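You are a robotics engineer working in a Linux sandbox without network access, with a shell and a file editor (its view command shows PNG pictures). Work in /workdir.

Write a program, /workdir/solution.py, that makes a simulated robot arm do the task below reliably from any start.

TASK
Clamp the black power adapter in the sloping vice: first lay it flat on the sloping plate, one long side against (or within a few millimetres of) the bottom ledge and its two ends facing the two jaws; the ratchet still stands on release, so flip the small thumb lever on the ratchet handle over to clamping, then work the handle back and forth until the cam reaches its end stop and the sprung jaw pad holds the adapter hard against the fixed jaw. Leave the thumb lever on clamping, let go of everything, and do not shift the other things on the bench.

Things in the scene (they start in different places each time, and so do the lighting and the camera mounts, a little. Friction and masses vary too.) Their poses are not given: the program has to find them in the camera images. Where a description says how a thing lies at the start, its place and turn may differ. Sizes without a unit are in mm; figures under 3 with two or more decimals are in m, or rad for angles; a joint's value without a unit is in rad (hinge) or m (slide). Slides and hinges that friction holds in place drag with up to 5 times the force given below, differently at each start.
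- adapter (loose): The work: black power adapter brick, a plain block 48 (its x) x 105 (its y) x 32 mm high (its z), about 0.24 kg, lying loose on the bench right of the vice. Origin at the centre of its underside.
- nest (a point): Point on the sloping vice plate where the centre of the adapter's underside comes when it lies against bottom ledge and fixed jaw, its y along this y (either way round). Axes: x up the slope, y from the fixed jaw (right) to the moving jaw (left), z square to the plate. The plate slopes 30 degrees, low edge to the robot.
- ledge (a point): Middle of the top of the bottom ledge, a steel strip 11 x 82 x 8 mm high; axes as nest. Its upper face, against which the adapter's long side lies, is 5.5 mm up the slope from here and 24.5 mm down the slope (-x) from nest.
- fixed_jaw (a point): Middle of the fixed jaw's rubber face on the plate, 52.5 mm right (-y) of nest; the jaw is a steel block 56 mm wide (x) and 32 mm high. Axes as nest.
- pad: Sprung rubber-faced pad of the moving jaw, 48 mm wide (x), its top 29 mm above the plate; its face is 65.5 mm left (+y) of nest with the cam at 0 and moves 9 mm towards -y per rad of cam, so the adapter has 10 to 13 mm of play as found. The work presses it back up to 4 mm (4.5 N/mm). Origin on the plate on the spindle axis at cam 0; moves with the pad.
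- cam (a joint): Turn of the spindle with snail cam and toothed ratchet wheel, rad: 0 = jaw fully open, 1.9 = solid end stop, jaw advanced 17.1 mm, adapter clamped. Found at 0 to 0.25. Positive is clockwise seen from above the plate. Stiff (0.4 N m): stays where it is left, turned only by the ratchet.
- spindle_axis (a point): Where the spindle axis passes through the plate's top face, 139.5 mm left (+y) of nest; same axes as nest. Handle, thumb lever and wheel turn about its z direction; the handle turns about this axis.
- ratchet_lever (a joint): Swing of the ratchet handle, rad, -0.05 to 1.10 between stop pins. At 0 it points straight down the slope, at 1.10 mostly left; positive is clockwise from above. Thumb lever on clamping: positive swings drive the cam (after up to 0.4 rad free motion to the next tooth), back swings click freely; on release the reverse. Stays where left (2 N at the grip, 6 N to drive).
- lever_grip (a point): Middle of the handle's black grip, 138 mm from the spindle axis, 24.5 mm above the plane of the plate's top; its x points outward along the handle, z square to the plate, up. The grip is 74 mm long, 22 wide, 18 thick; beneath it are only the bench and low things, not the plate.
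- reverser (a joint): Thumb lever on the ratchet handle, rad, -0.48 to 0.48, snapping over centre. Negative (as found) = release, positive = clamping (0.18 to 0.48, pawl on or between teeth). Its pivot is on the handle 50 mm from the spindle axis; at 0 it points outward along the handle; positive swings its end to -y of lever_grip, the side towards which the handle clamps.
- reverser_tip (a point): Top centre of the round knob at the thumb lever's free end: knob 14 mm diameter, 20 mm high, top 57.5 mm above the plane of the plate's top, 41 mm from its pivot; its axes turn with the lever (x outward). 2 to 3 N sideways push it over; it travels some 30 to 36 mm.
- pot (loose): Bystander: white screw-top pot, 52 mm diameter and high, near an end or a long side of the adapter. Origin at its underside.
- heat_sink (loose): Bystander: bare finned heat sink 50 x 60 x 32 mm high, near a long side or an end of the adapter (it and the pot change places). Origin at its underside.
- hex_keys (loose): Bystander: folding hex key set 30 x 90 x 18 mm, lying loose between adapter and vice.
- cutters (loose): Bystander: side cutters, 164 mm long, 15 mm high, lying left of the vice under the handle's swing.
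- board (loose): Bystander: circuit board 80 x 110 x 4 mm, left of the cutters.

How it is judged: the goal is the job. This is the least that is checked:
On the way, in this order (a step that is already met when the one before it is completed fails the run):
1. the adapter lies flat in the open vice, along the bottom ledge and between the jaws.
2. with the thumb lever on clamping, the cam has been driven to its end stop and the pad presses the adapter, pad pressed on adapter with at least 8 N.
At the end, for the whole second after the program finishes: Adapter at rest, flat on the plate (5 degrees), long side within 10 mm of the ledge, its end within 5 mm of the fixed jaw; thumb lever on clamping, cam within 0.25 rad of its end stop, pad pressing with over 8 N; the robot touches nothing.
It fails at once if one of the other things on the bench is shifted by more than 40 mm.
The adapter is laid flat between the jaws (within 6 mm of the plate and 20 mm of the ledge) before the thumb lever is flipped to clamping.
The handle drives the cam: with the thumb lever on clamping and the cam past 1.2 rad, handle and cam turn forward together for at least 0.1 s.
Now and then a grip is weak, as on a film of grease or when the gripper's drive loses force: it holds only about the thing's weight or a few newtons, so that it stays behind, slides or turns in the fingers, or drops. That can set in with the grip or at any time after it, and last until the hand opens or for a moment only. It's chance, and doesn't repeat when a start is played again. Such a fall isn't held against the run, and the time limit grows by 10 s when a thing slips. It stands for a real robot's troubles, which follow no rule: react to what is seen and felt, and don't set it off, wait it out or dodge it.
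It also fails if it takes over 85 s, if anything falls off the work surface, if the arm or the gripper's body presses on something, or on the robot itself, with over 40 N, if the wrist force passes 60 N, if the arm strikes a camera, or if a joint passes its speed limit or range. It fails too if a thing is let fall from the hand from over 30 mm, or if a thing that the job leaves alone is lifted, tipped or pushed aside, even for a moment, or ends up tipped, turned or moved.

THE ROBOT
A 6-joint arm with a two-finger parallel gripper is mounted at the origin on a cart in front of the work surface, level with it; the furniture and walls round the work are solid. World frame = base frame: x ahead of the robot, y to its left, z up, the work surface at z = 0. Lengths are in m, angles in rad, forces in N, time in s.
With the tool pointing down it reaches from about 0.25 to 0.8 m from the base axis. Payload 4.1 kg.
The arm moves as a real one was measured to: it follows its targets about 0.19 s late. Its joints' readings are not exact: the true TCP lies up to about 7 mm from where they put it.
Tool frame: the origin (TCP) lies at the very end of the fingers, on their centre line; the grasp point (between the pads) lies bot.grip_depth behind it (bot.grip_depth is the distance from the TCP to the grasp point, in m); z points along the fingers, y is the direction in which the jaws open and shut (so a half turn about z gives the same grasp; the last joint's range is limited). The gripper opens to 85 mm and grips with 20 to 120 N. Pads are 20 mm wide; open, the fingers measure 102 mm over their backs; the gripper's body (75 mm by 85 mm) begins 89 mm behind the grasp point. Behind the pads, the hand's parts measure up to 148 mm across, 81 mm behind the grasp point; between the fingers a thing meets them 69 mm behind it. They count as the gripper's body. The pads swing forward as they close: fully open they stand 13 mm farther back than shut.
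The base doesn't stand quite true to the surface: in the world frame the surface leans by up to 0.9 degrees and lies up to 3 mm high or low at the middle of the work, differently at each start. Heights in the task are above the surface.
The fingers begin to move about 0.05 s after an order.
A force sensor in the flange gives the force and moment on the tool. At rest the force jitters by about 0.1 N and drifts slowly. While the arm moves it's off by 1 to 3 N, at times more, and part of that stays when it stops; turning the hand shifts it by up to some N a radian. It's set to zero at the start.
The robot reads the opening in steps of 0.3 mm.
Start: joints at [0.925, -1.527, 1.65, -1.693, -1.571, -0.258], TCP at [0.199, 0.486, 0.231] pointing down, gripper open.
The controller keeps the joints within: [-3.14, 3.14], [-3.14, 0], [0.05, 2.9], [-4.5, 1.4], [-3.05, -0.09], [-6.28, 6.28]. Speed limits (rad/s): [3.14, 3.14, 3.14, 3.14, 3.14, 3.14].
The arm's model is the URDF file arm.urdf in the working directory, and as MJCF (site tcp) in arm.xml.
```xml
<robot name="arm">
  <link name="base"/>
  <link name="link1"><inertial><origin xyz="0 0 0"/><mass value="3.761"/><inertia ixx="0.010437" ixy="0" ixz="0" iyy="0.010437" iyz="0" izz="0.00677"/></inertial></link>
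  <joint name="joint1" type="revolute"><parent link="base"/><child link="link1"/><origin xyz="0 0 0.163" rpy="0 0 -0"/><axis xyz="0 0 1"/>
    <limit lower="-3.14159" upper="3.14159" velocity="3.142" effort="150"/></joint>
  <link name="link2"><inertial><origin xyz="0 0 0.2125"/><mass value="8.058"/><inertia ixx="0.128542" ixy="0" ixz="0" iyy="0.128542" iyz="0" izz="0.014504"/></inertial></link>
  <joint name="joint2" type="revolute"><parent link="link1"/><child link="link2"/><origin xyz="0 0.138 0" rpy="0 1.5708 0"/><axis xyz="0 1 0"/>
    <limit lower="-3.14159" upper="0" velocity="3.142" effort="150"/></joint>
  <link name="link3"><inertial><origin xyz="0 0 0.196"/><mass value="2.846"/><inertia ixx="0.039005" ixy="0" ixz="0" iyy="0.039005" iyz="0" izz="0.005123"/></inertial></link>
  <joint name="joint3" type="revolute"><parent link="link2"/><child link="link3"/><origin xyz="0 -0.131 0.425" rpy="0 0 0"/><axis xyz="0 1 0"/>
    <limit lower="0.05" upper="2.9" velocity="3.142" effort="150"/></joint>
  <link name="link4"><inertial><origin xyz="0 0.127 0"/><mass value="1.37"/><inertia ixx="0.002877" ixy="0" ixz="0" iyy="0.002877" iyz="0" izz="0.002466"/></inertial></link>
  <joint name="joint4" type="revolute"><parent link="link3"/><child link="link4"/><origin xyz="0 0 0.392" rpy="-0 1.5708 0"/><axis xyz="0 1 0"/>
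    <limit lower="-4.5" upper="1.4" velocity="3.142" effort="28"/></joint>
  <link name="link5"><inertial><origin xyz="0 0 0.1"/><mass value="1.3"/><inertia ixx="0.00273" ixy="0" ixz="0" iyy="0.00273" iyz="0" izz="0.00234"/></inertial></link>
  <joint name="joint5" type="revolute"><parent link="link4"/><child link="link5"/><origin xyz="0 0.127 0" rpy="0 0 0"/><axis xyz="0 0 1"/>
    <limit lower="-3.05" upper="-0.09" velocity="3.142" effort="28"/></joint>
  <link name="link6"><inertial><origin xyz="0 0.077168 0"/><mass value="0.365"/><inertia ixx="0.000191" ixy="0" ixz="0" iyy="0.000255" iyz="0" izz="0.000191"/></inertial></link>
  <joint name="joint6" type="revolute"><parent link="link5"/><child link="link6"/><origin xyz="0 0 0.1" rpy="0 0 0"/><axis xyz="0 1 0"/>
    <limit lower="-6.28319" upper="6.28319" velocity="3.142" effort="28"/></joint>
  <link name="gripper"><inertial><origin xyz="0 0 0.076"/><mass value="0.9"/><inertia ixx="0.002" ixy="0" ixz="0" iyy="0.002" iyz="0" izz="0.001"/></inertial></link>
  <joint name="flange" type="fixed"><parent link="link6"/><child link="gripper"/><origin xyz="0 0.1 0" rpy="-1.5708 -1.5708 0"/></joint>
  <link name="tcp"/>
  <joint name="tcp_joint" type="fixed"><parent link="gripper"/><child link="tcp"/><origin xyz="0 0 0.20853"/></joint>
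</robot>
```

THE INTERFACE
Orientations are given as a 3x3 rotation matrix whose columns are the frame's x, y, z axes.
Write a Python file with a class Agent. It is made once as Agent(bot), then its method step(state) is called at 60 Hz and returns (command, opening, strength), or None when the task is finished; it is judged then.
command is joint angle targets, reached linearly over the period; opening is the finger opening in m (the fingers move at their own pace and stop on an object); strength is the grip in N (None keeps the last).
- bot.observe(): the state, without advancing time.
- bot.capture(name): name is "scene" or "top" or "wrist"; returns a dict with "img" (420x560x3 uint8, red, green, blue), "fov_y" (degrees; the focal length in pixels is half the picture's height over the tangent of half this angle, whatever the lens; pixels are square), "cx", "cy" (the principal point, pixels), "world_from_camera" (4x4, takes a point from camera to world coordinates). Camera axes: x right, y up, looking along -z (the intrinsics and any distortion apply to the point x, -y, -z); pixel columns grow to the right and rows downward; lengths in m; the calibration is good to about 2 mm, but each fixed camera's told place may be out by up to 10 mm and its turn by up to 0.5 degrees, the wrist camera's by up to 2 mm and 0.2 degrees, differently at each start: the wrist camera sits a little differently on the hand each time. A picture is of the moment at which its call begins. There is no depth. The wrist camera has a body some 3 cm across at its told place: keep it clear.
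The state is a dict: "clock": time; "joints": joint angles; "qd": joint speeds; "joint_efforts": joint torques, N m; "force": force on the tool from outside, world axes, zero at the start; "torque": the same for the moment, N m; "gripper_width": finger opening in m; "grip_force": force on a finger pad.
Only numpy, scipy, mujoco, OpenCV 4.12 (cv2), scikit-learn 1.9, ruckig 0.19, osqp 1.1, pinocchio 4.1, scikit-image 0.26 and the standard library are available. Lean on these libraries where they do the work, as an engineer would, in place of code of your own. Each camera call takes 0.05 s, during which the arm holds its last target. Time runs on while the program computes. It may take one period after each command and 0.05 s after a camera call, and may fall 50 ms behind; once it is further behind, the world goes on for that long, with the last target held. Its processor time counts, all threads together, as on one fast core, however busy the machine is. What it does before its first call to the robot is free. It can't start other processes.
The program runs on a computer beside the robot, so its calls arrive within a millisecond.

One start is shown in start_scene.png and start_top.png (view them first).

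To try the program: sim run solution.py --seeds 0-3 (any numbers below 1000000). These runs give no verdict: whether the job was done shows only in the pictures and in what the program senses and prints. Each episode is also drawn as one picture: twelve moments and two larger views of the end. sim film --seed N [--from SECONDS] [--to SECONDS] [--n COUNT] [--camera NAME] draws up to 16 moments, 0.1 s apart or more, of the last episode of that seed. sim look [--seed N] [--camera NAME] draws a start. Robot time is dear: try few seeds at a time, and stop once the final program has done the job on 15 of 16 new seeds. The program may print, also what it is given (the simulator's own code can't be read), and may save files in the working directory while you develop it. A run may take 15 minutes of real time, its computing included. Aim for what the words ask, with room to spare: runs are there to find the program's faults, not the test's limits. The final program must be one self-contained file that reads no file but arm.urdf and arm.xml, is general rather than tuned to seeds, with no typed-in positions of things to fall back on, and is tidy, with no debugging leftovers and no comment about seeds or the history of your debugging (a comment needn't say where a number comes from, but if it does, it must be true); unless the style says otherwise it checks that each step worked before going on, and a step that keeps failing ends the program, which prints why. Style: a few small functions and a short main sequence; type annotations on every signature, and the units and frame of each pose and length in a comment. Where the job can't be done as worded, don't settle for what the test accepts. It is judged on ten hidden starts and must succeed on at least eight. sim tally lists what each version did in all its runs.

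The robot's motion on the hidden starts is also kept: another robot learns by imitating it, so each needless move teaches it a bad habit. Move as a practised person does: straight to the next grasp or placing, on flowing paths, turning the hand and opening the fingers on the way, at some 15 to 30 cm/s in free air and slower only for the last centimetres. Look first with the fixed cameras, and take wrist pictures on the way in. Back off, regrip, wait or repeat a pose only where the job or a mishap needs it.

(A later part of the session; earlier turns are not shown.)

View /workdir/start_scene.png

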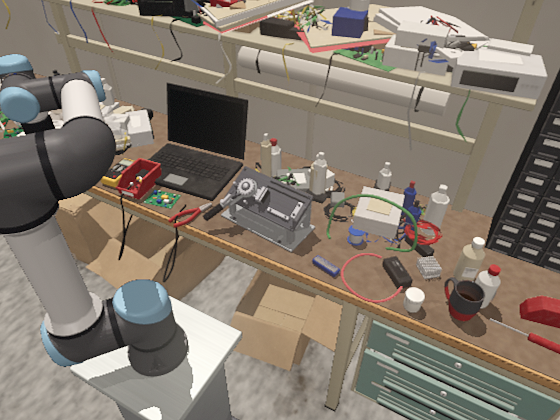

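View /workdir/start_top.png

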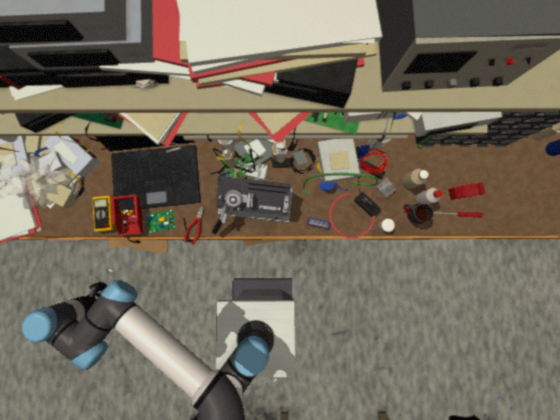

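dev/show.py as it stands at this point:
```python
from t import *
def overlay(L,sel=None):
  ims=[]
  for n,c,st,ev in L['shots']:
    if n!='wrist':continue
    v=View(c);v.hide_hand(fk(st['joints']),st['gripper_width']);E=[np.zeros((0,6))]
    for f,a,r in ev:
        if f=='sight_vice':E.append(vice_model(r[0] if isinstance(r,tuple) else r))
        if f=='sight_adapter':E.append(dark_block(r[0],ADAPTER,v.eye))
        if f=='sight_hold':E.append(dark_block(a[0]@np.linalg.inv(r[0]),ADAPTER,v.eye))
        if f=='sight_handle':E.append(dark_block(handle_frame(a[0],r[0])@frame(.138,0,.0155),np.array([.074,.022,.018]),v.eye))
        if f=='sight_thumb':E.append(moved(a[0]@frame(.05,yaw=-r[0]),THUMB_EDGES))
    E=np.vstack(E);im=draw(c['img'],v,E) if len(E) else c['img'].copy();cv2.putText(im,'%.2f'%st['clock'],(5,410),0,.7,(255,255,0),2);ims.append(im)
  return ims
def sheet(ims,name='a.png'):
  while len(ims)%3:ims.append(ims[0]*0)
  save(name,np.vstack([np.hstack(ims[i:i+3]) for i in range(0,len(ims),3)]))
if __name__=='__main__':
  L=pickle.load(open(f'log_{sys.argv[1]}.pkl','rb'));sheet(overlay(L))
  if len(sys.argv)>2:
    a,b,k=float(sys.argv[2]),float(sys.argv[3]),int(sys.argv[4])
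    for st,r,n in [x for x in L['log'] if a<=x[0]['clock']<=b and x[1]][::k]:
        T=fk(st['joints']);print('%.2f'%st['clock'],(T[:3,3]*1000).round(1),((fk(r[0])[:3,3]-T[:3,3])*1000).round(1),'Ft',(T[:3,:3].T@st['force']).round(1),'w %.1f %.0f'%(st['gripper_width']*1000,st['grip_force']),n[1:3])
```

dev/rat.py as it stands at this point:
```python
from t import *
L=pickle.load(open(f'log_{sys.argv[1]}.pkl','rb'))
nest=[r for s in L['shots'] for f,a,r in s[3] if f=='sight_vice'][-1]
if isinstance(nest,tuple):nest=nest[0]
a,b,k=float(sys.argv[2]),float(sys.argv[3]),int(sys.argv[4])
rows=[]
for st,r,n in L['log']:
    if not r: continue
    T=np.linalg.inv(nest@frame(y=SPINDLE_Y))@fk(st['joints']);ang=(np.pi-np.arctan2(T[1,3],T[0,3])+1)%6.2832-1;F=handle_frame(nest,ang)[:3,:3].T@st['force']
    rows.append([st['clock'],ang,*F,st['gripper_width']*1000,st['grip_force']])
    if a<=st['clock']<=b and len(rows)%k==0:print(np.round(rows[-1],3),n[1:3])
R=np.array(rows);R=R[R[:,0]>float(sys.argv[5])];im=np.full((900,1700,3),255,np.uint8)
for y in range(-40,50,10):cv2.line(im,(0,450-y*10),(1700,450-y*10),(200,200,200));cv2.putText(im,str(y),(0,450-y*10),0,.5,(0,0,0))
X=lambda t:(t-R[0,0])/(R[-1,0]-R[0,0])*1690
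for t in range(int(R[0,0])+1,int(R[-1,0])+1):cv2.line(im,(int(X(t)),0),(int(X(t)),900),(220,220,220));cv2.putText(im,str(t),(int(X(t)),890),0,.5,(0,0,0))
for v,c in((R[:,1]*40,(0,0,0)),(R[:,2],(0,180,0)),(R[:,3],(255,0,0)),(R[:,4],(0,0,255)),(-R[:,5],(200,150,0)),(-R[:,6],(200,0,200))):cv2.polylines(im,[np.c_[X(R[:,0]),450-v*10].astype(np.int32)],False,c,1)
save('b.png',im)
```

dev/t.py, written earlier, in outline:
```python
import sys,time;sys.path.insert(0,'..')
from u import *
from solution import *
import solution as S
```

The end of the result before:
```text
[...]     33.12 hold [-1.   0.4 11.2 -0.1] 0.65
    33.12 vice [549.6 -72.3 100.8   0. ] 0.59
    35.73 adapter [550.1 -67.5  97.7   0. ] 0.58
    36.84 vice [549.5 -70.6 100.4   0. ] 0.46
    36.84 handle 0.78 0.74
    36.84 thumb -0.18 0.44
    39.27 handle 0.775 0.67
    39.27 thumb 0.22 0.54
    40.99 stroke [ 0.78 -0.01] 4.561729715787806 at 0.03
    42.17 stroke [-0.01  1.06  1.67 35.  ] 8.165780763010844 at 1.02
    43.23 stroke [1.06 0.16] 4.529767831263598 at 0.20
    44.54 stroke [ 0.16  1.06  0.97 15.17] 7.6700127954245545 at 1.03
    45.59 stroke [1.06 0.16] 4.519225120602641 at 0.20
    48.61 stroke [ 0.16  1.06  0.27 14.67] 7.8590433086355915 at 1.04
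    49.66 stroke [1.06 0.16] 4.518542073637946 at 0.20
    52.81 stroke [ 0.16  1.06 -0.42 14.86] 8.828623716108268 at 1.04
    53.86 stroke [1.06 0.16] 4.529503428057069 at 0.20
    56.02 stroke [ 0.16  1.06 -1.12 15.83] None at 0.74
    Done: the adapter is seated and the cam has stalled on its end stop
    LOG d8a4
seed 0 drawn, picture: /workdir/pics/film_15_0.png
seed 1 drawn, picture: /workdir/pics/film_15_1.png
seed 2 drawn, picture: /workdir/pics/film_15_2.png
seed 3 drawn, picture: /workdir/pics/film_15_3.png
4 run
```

```bash
cd /workdir/dev; python show.py fd35 5.5 7.5 4; cp a.png c.png; python show.py 3864; python rat.py 3864 0 0 1 14
```

View /workdir/dev/c.png

View /workdir/dev/a.png

View /workdir/dev/b.png

```text
5.50 [ 502.2 -400.5    4.2] [-0.1  0.2 -0.5] Ft [14.4  4.3 -5.2] w 46.4 29 ['job:706', 'load_vice:580']
5.57 [ 502.2 -400.5    4.2] [-0.1  0.2 -0.5] Ft [14.4  4.4 -5.7] w 46.4 29 ['job:706', 'load_vice:580']
5.63 [ 502.2 -400.5    4.1] [-0.1  0.2 -0.4] Ft [15.3  4.1 -3.8] w 46.4 29 ['job:706', 'load_vice:580']
5.75 [ 502.1 -400.3    3.8] [-0.   0.1  0.2] Ft [15.8  3.6 -0.8] w 47.7 7 ['job:706', 'load_vice:580']
5.82 [ 502.1 -400.3    3.8] [-0.   0.   1.9] Ft [16.2  3.3 -0. ] w 47.7 7 ['job:706', 'load_vice:580']
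5.88 [ 502.  -400.2    4. ] [ 0.  -0.1  6.1] Ft [16.   3.4  0.6] w 47.7 7 ['job:706', 'load_vice:580']
5.95 [ 502.  -400.1    5.1] [ 0.1 -0.1 12.5] Ft [16.   2.9  1.1] w 47.7 7 ['job:706', 'load_vice:580']
6.02 [ 501.9 -400.1    7.9] [ 0.1 -0.2 20.5] Ft [15.1  3.1  1.5] w 47.7 6 ['job:706', 'load_vice:580']
6.08 [ 501.9 -400.    13.2] [ 0.1 -0.2 28.9] Ft [14.9  2.8  2.3] w 47.7 5 ['job:706', 'load_vice:580']
6.15 [ 501.9 -400.1   21.1] [ 0.1 -0.2 36.8] Ft [15.2  3.2  1.5] w 47.4 7 ['job:706', 'load_vice:580']
6.22 [ 502.  -400.2   31.9] [-0.  0.  0.] Ft [16.6  4.2  0.8] w 38.6 0 ['job:706', 'load_vice:586']
6.28 [ 502.5 -400.8   43.6] [ -0.5   0.6 -11.7] Ft [15.3  4.3 -6.6] w 31.7 0 ['job:706', 'load_vice:586']
6.35 [ 502.8 -401.1   43.3] [ -0.8   0.9 -11.4] Ft [15.4  3.6 -1.2] w 41.5 0 ['job:706', 'load_vice:586']
6.42 [ 502.3 -400.5   38.6] [-0.2  0.3 -6.7] Ft [15.   4.1  0.6] w 51.3 0 ['job:706', 'load_vice:586']
6.48 [ 502.  -400.3   35.4] [-0.   0.  -3.4] Ft [15.3  3.9 -0.1] w 61.5 0 ['job:706', 'load_vice:578']
6.55 [ 502.  -400.2   33.7] [ 0.  -0.  -0.9] Ft [15.6  3.9  0.1] w 66.1 0 ['job:706', 'load_vice:578']
6.62 [ 502.  -400.2   32.9] [ 0. -0.  2.] Ft [15.1  3.5 -0.1] w 66.1 0 ['job:706', 'load_vice:578']
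6.68 [ 502.  -400.1   33. ] [ 0.1 -0.1  6. ] Ft [15.5  3.3  0.1] w 66.1 0 ['job:706', 'load_vice:578']
6.75 [ 502.  -400.1   34.2] [ 0.1 -0.1 10.8] Ft [15.3  3.5  0.2] w 66.1 0 ['job:706', 'load_vice:578']
6.82 [ 501.9 -400.1   36.8] [ 0.1 -0.1 16. ] Ft [15.5  3.6  1. ] w 66.1 0 ['job:706', 'load_vice:578']
6.88 [ 501.9 -400.1   41.1] [ 0.1 -0.1 20.9] Ft [15.4  3.1  0.3] w 66.1 0 ['job:706', 'load_vice:578']
6.95 [ 502.  -400.2   47.1] [ 0.1 -0.1 24.8] Ft [15.4  3.9  0.4] w 66.1 0 ['job:706', 'load_vice:578']
7.02 [ 502.  -400.2   54.7] [ 0.   0.  26.6] Ft [15.6  3.7  0.7] w 66.1 0 ['job:706', 'load_vice:578']
7.08 [ 502.1 -400.3   63.2] [-0.1  0.1 26.1] Ft [15.5  3.3  0.3] w 66.1 0 ['job:706', 'load_vice:578']
7.15 [ 502.1 -400.4   72.1] [-0.1  0.1 23.6] Ft [15.4  3.3 -0.5] w 66.1 0 ['job:706', 'load_vice:578']
7.22 [ 502.2 -400.4   80.6] [-0.2  0.2 19.5] Ft [14.9  3.5  0.3] w 66.1 0 ['job:706', 'load_vice:578']
7.28 [ 502.2 -400.4   87.9] [-0.2  0.2 14.7] Ft [15.7  3.3  0.1] w 66.1 0 ['job:706', 'load_vice:578']
7.35 [ 502.2 -400.4   93.8] [-0.2  0.2  9.8] Ft [15.6  3.1 -0.5] w 66.1 0 ['job:706', 'load_vice:578']
7.42 [ 502.2 -400.4   98. ] [-0.1  0.2  5.7] Ft [15.3  4.   0. ] w 66.1 0 ['job:706', 'load_vice:578']
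[ 0.     1.139  0.     0.     0.    85.347  0.   ] ['job:705', 'tick:404']
```

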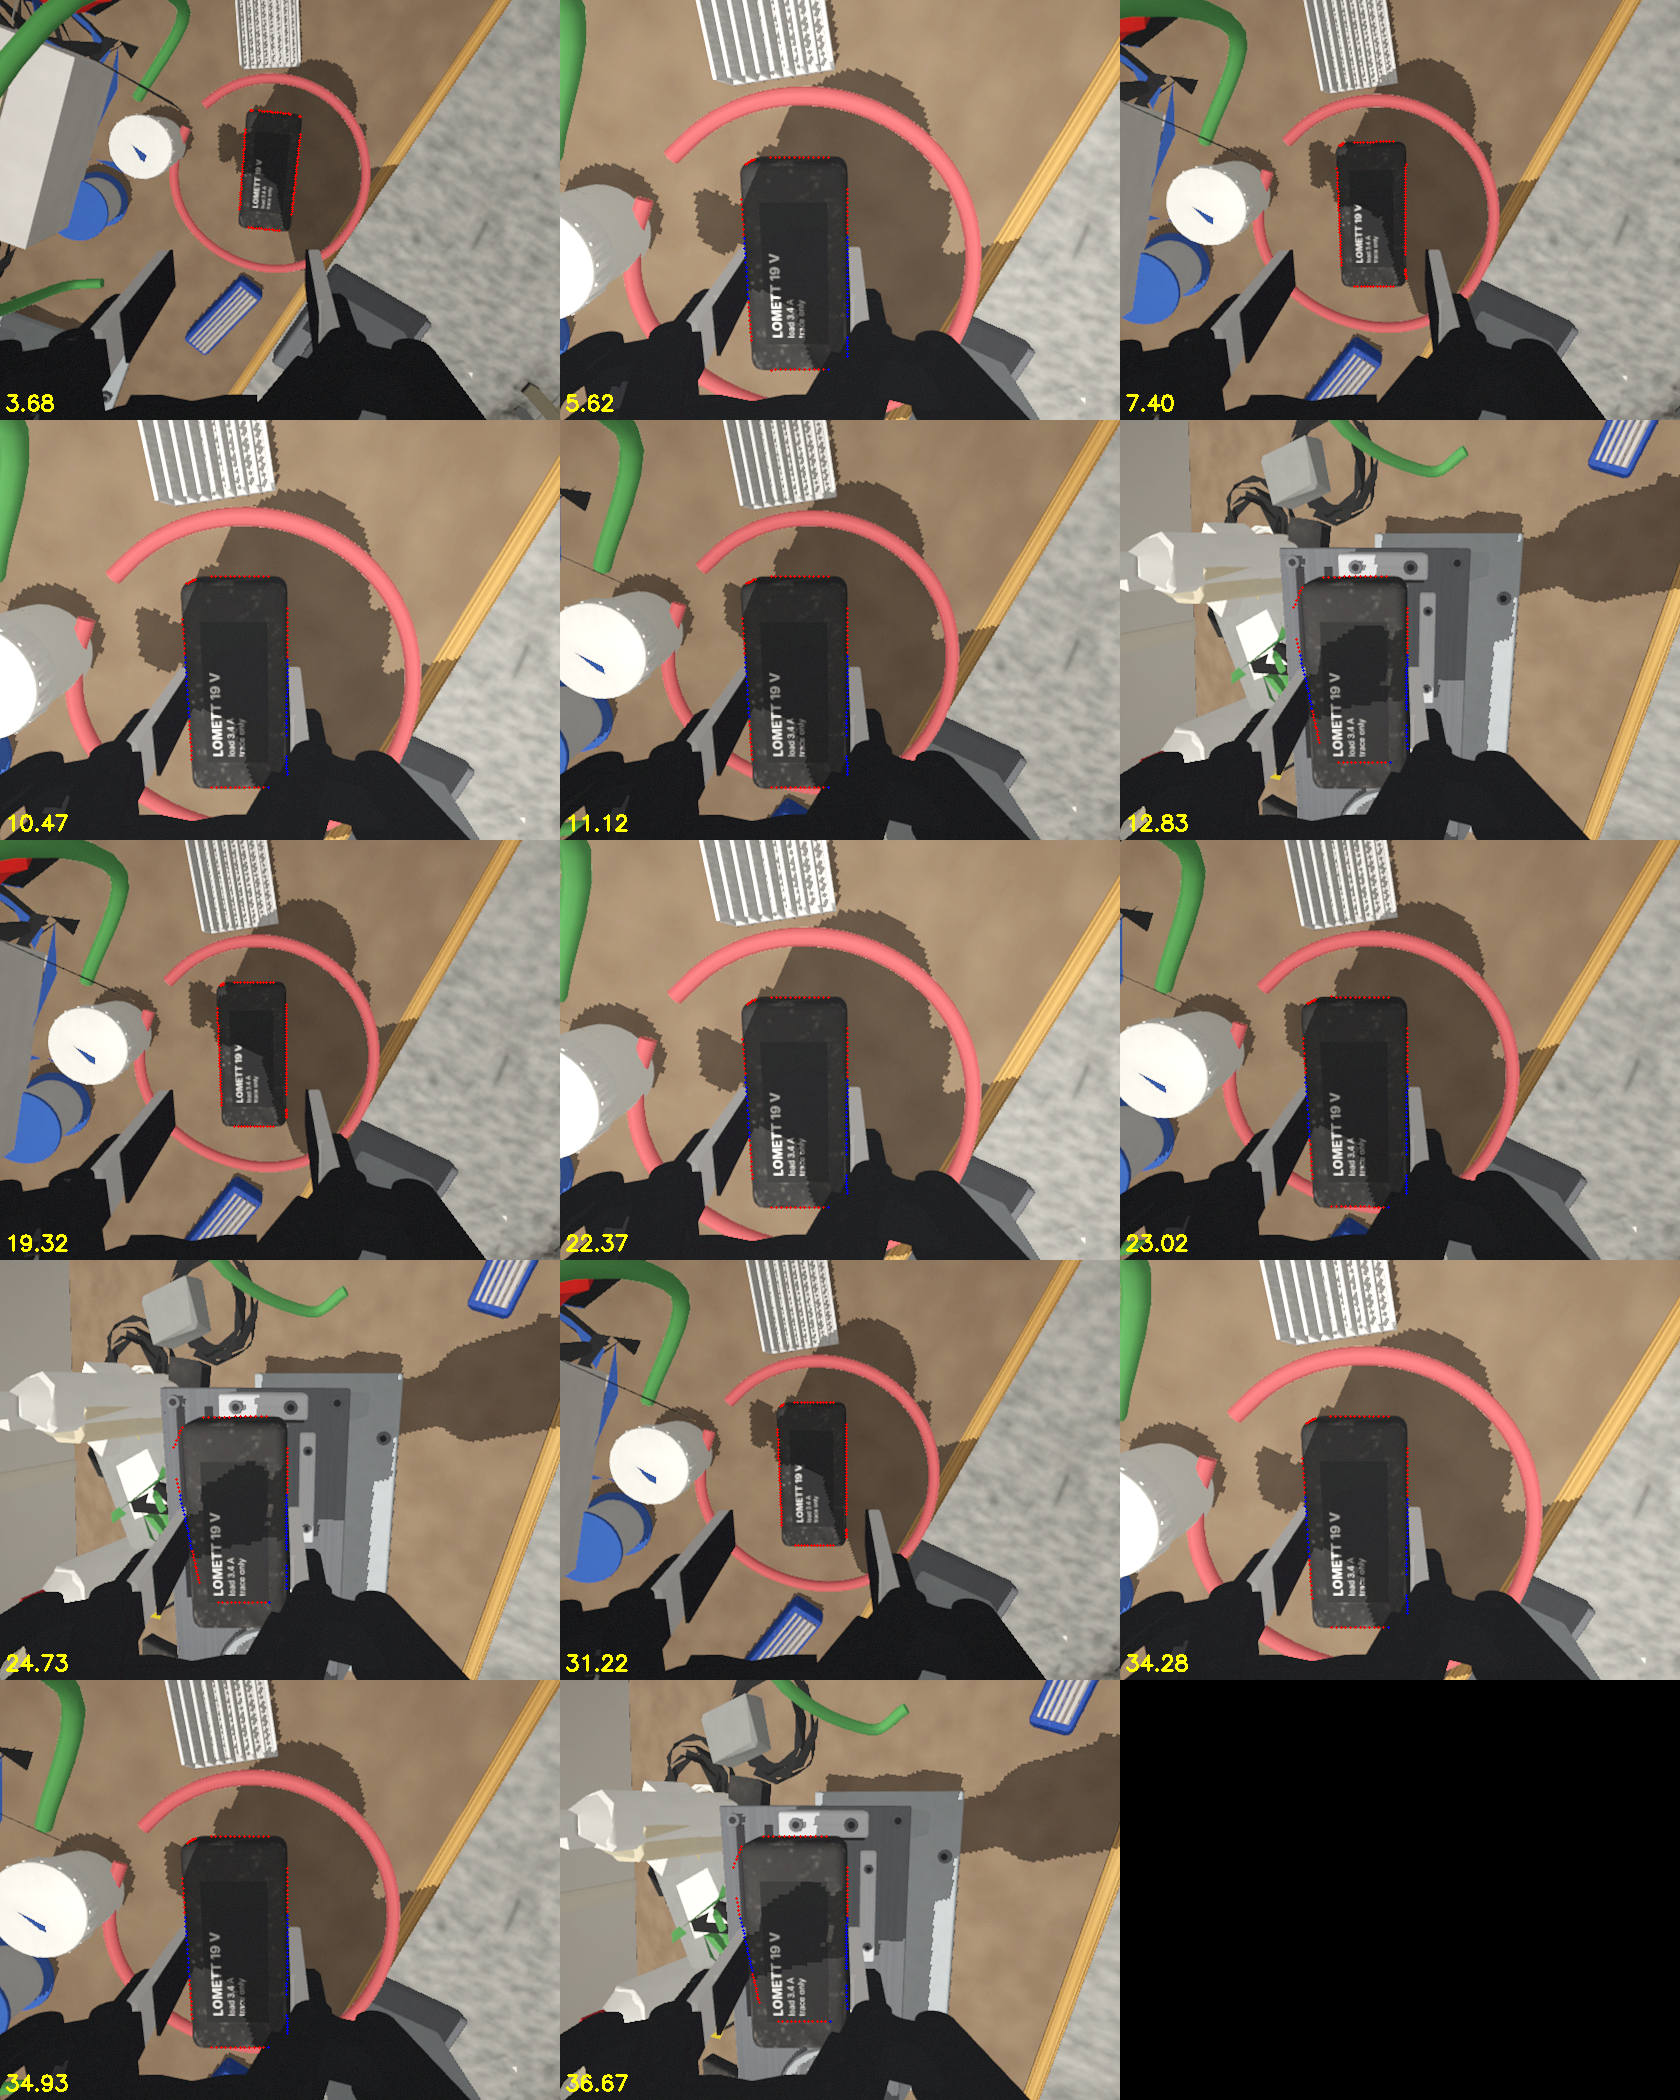

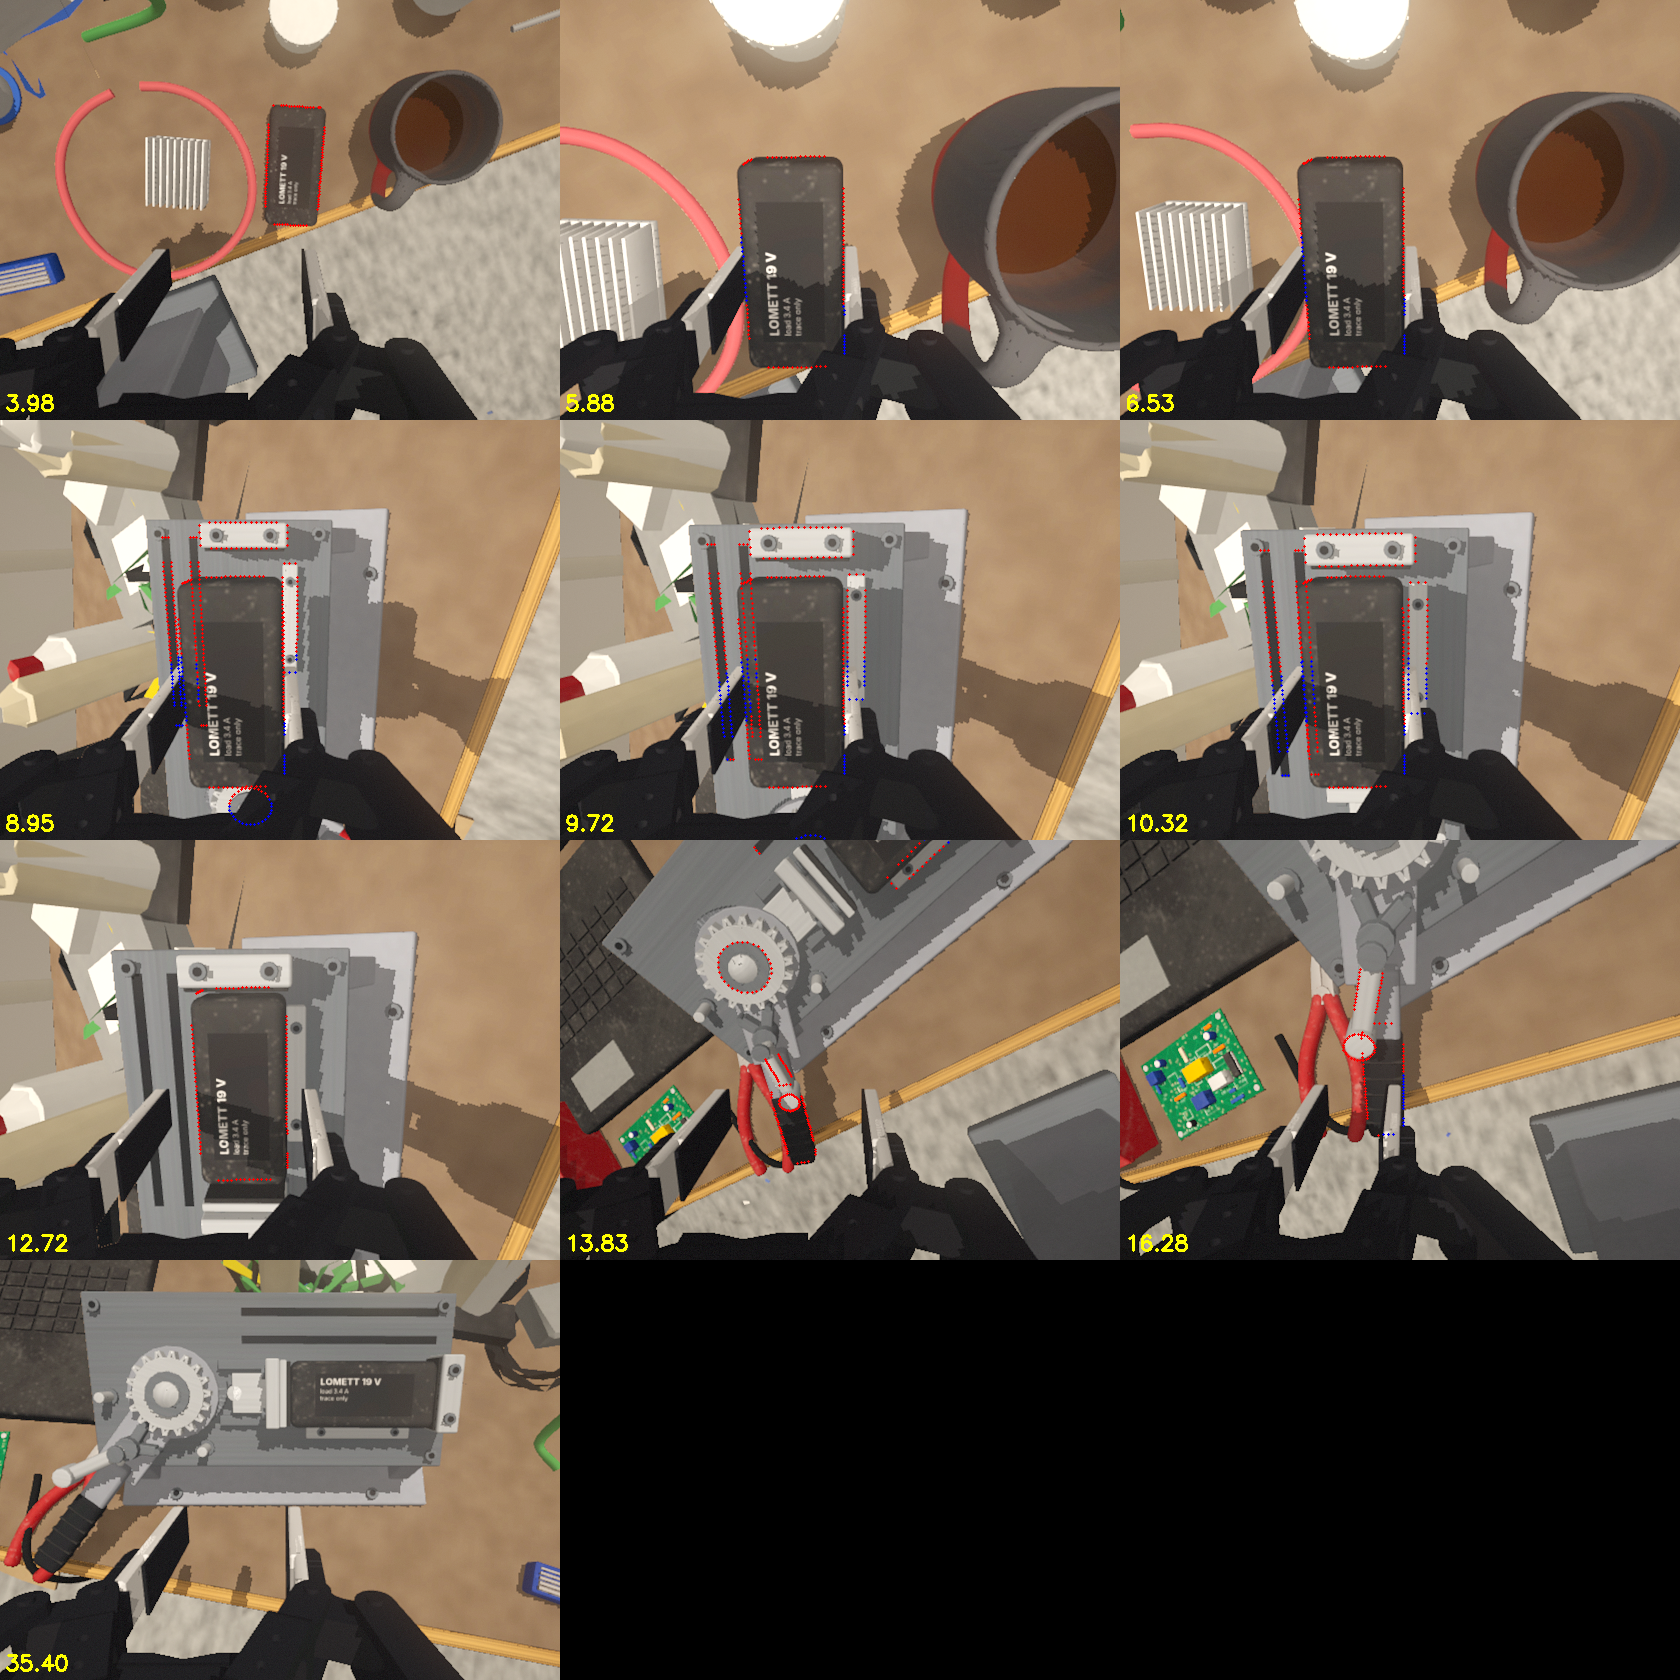

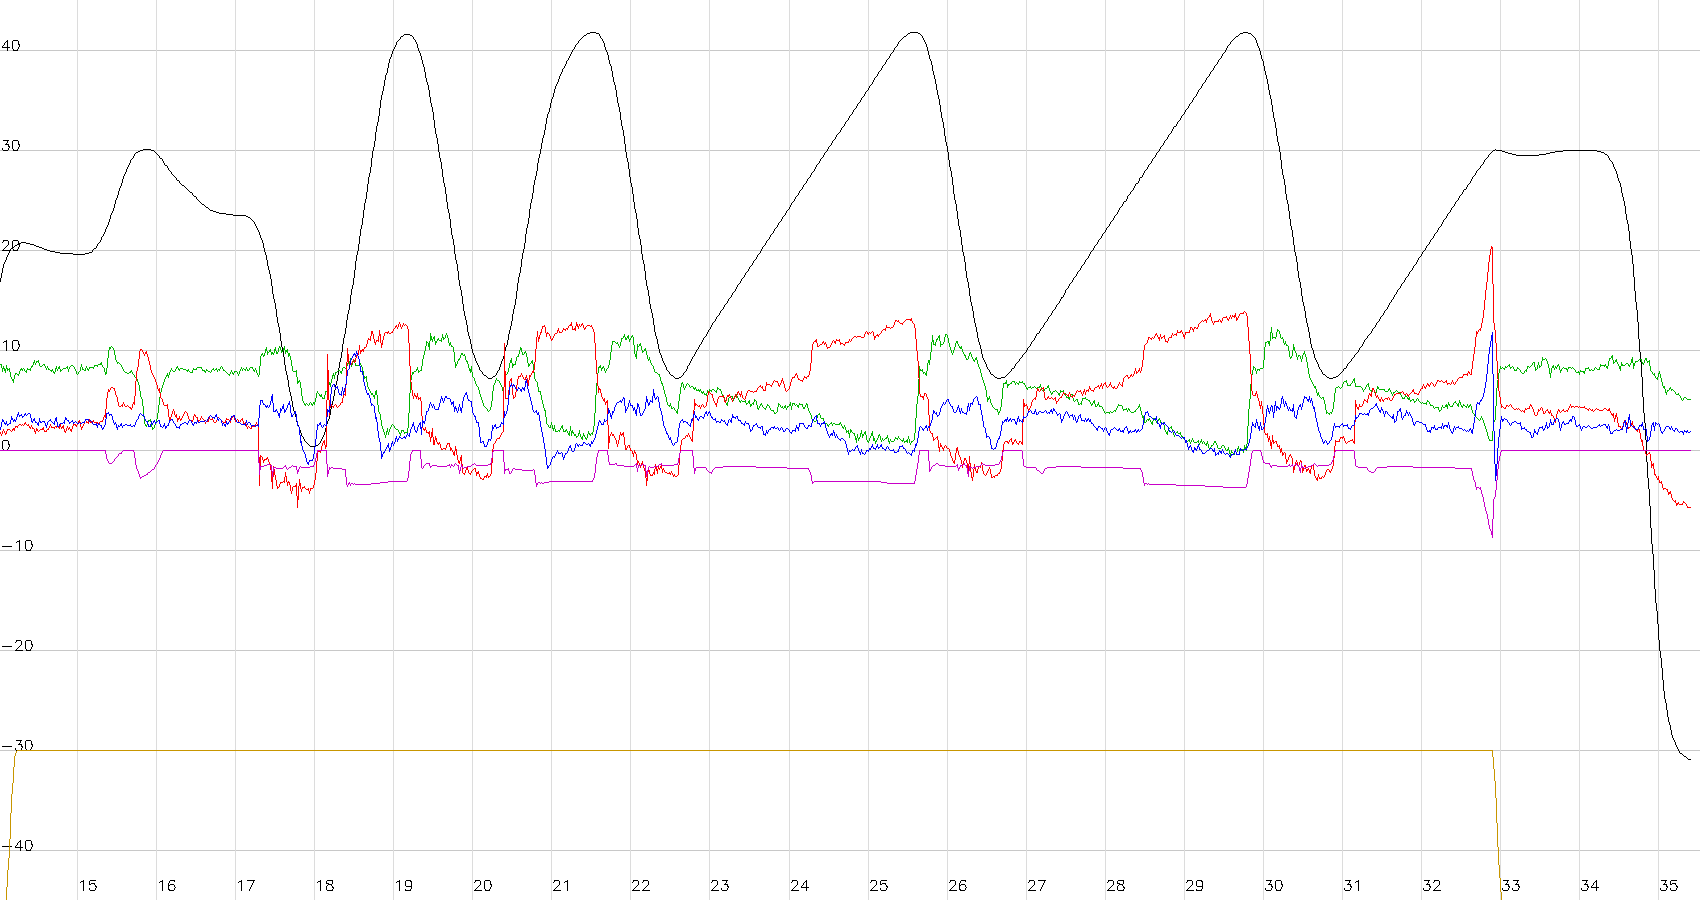

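```bash
cd /workdir/dev; cat > h.py <<'E'
from t import *
import glob
for fn in glob.glob('log_*.pkl'):
  L=pickle.load(open(fn,'rb'))
  for n,c,st,ev in L['shots']:
    for f,a,r in ev:
      if f=='sight_hold':
        o=[]
        for warm in (0,1):
          v=View(c,warm);v.hide_hand(a[0],st['gripper_width']);p=a[0]@np.linalg.inv(a[1]);q=v.refine(v.outline,p,np.array([0.002, 0.01, 0.01, 0.01, 0.002, 0.1]))
          o+=[v.score(v.outline(p)),v.score(v.outline(q)),*((np.linalg.inv(q)@a[0]-a[1])[1:3,3]*1000),sight_hold(v,*a)[1]]
        print(fn,'%.1f'%st['clock'],np.round(o[:5],2),np.round(o[5:],2))
E
python h.py
```

```text
log_d8a4.pkl 5.7 [ 0.31  0.7   1.18 -3.2   0.7 ] [ 0.4   0.78  1.09 -3.01  0.78]
log_d8a4.pkl 6.4 [0.7  0.71 0.1  0.34 0.71] [0.8  0.8  0.02 0.64 0.8 ]
log_d8a4.pkl 8.1 [ 0.54  0.55 -0.05 -0.64  0.55] [ 0.49  0.5  -0.04 -0.64  0.53]
log_d8a4.pkl 17.6 [ 0.53  0.71  0.51 -0.95  0.71] [ 0.66  0.79  0.44 -0.75  0.79]
log_d8a4.pkl 18.2 [ 0.71  0.7  -0.04 -0.08  0.7 ] [0.8  0.79 0.03 0.01 0.79]
log_d8a4.pkl 20.0 [ 0.56  0.56  0.   -0.17  0.56] [ 0.51  0.51  0.   -0.14  0.52]
log_d8a4.pkl 29.4 [ 0.59  0.7   0.46 -0.77  0.7 ] [ 0.71  0.79  0.34 -0.54  0.79]
log_d8a4.pkl 30.1 [ 0.7   0.7   0.09 -0.14  0.7 ] [ 0.8   0.8   0.06 -0.02  0.8 ]
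log_d8a4.pkl 31.8 [ 0.56  0.57 -0.05 -0.02  0.57] [ 0.5   0.51 -0.05 -0.05  0.51]
log_d8a4.pkl 32.5 [0.71 0.71 0.01 0.02 0.71] [ 0.69  0.68  0.02 -0.01  0.68]
log_d8a4.pkl 33.1 [ 0.7   0.69 -0.01 -0.12  0.69] [ 0.67  0.65 -0.   -0.15  0.65]
log_3864.pkl 5.9 [ 0.18  0.75  0.47 -1.32  0.75] [ 0.21  0.79  0.38 -0.64  0.79]
log_3864.pkl 6.5 [0.75 0.75 0.05 0.08 0.75] [0.79 0.79 0.01 0.15 0.79]
log_3864.pkl 8.9 [ 0.76  0.76  0.03 -0.01  0.76] [ 0.73  0.74  0.06 -0.05  0.74]
log_3864.pkl 9.7 [ 0.69  0.69 -0.09  0.16  0.69] [ 0.65  0.65 -0.09  0.16  0.65]
log_3864.pkl 10.3 [ 0.7   0.7   0.04 -0.01  0.7 ] [ 0.66  0.66  0.09 -0.14  0.66]
log_ea73.pkl 5.8 [ 0.37  0.71  0.67 -4.16  0.71] [ 0.45  0.79  0.32 -3.64  0.79]
log_ea73.pkl 6.5 [0.67 0.66 0.05 0.44 0.66] [ 0.7   0.7  -0.06  0.64  0.7 ]
log_ea73.pkl 8.5 [ 0.7   0.71  0.14 -0.9   0.71] [ 0.65  0.68  0.32 -1.16  0.68]
log_ea73.pkl 9.2 [0.72 0.72 0.11 0.04 0.72] [ 0.69  0.69  0.13 -0.06  0.69]
log_ea73.pkl 9.8 [ 0.73  0.73  0.1  -0.16  0.73] [ 0.71  0.71  0.06 -0.04  0.71]
log_fd35.pkl 5.6 [ 0.46  0.71  0.78 -3.39  0.71] [ 0.6   0.8   0.69 -3.32  0.8 ]
log_fd35.pkl 10.5 [ 0.59  0.71  0.62 -1.8   0.71] [ 0.72  0.8   0.55 -1.58  0.8 ]
log_fd35.pkl 11.1 [ 0.71  0.72  0.06 -0.23  0.72] [0.82 0.82 0.01 0.07 0.82]
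log_fd35.pkl 12.8 [ 0.46  0.46  0.02 -0.17  0.51] [ 0.41  0.43  0.05 -0.8   0.53]
log_fd35.pkl 22.4 [ 0.68  0.72  0.47 -1.41  0.72] [ 0.78  0.8   0.35 -0.68  0.8 ]
log_fd35.pkl 23.0 [ 0.72  0.72  0.08 -0.03  0.72] [ 0.82  0.82 -0.01  0.19  0.82]
log_fd35.pkl 24.7 [ 0.44  0.48  0.14 -0.93  0.51] [ 0.41  0.45  0.17 -1.01  0.53]
log_fd35.pkl 34.3 [ 0.6   0.72  1.01 -2.08  0.72] [ 0.73  0.8   0.97 -1.46  0.8 ]
log_fd35.pkl 34.9 [ 0.72  0.71 -0.03  0.13  0.71] [ 0.82  0.82 -0.09  0.23  0.82]
log_fd35.pkl 36.7 [ 0.46  0.49  0.07 -0.8   0.52] [ 0.42  0.45  0.1  -0.83  0.53]
```

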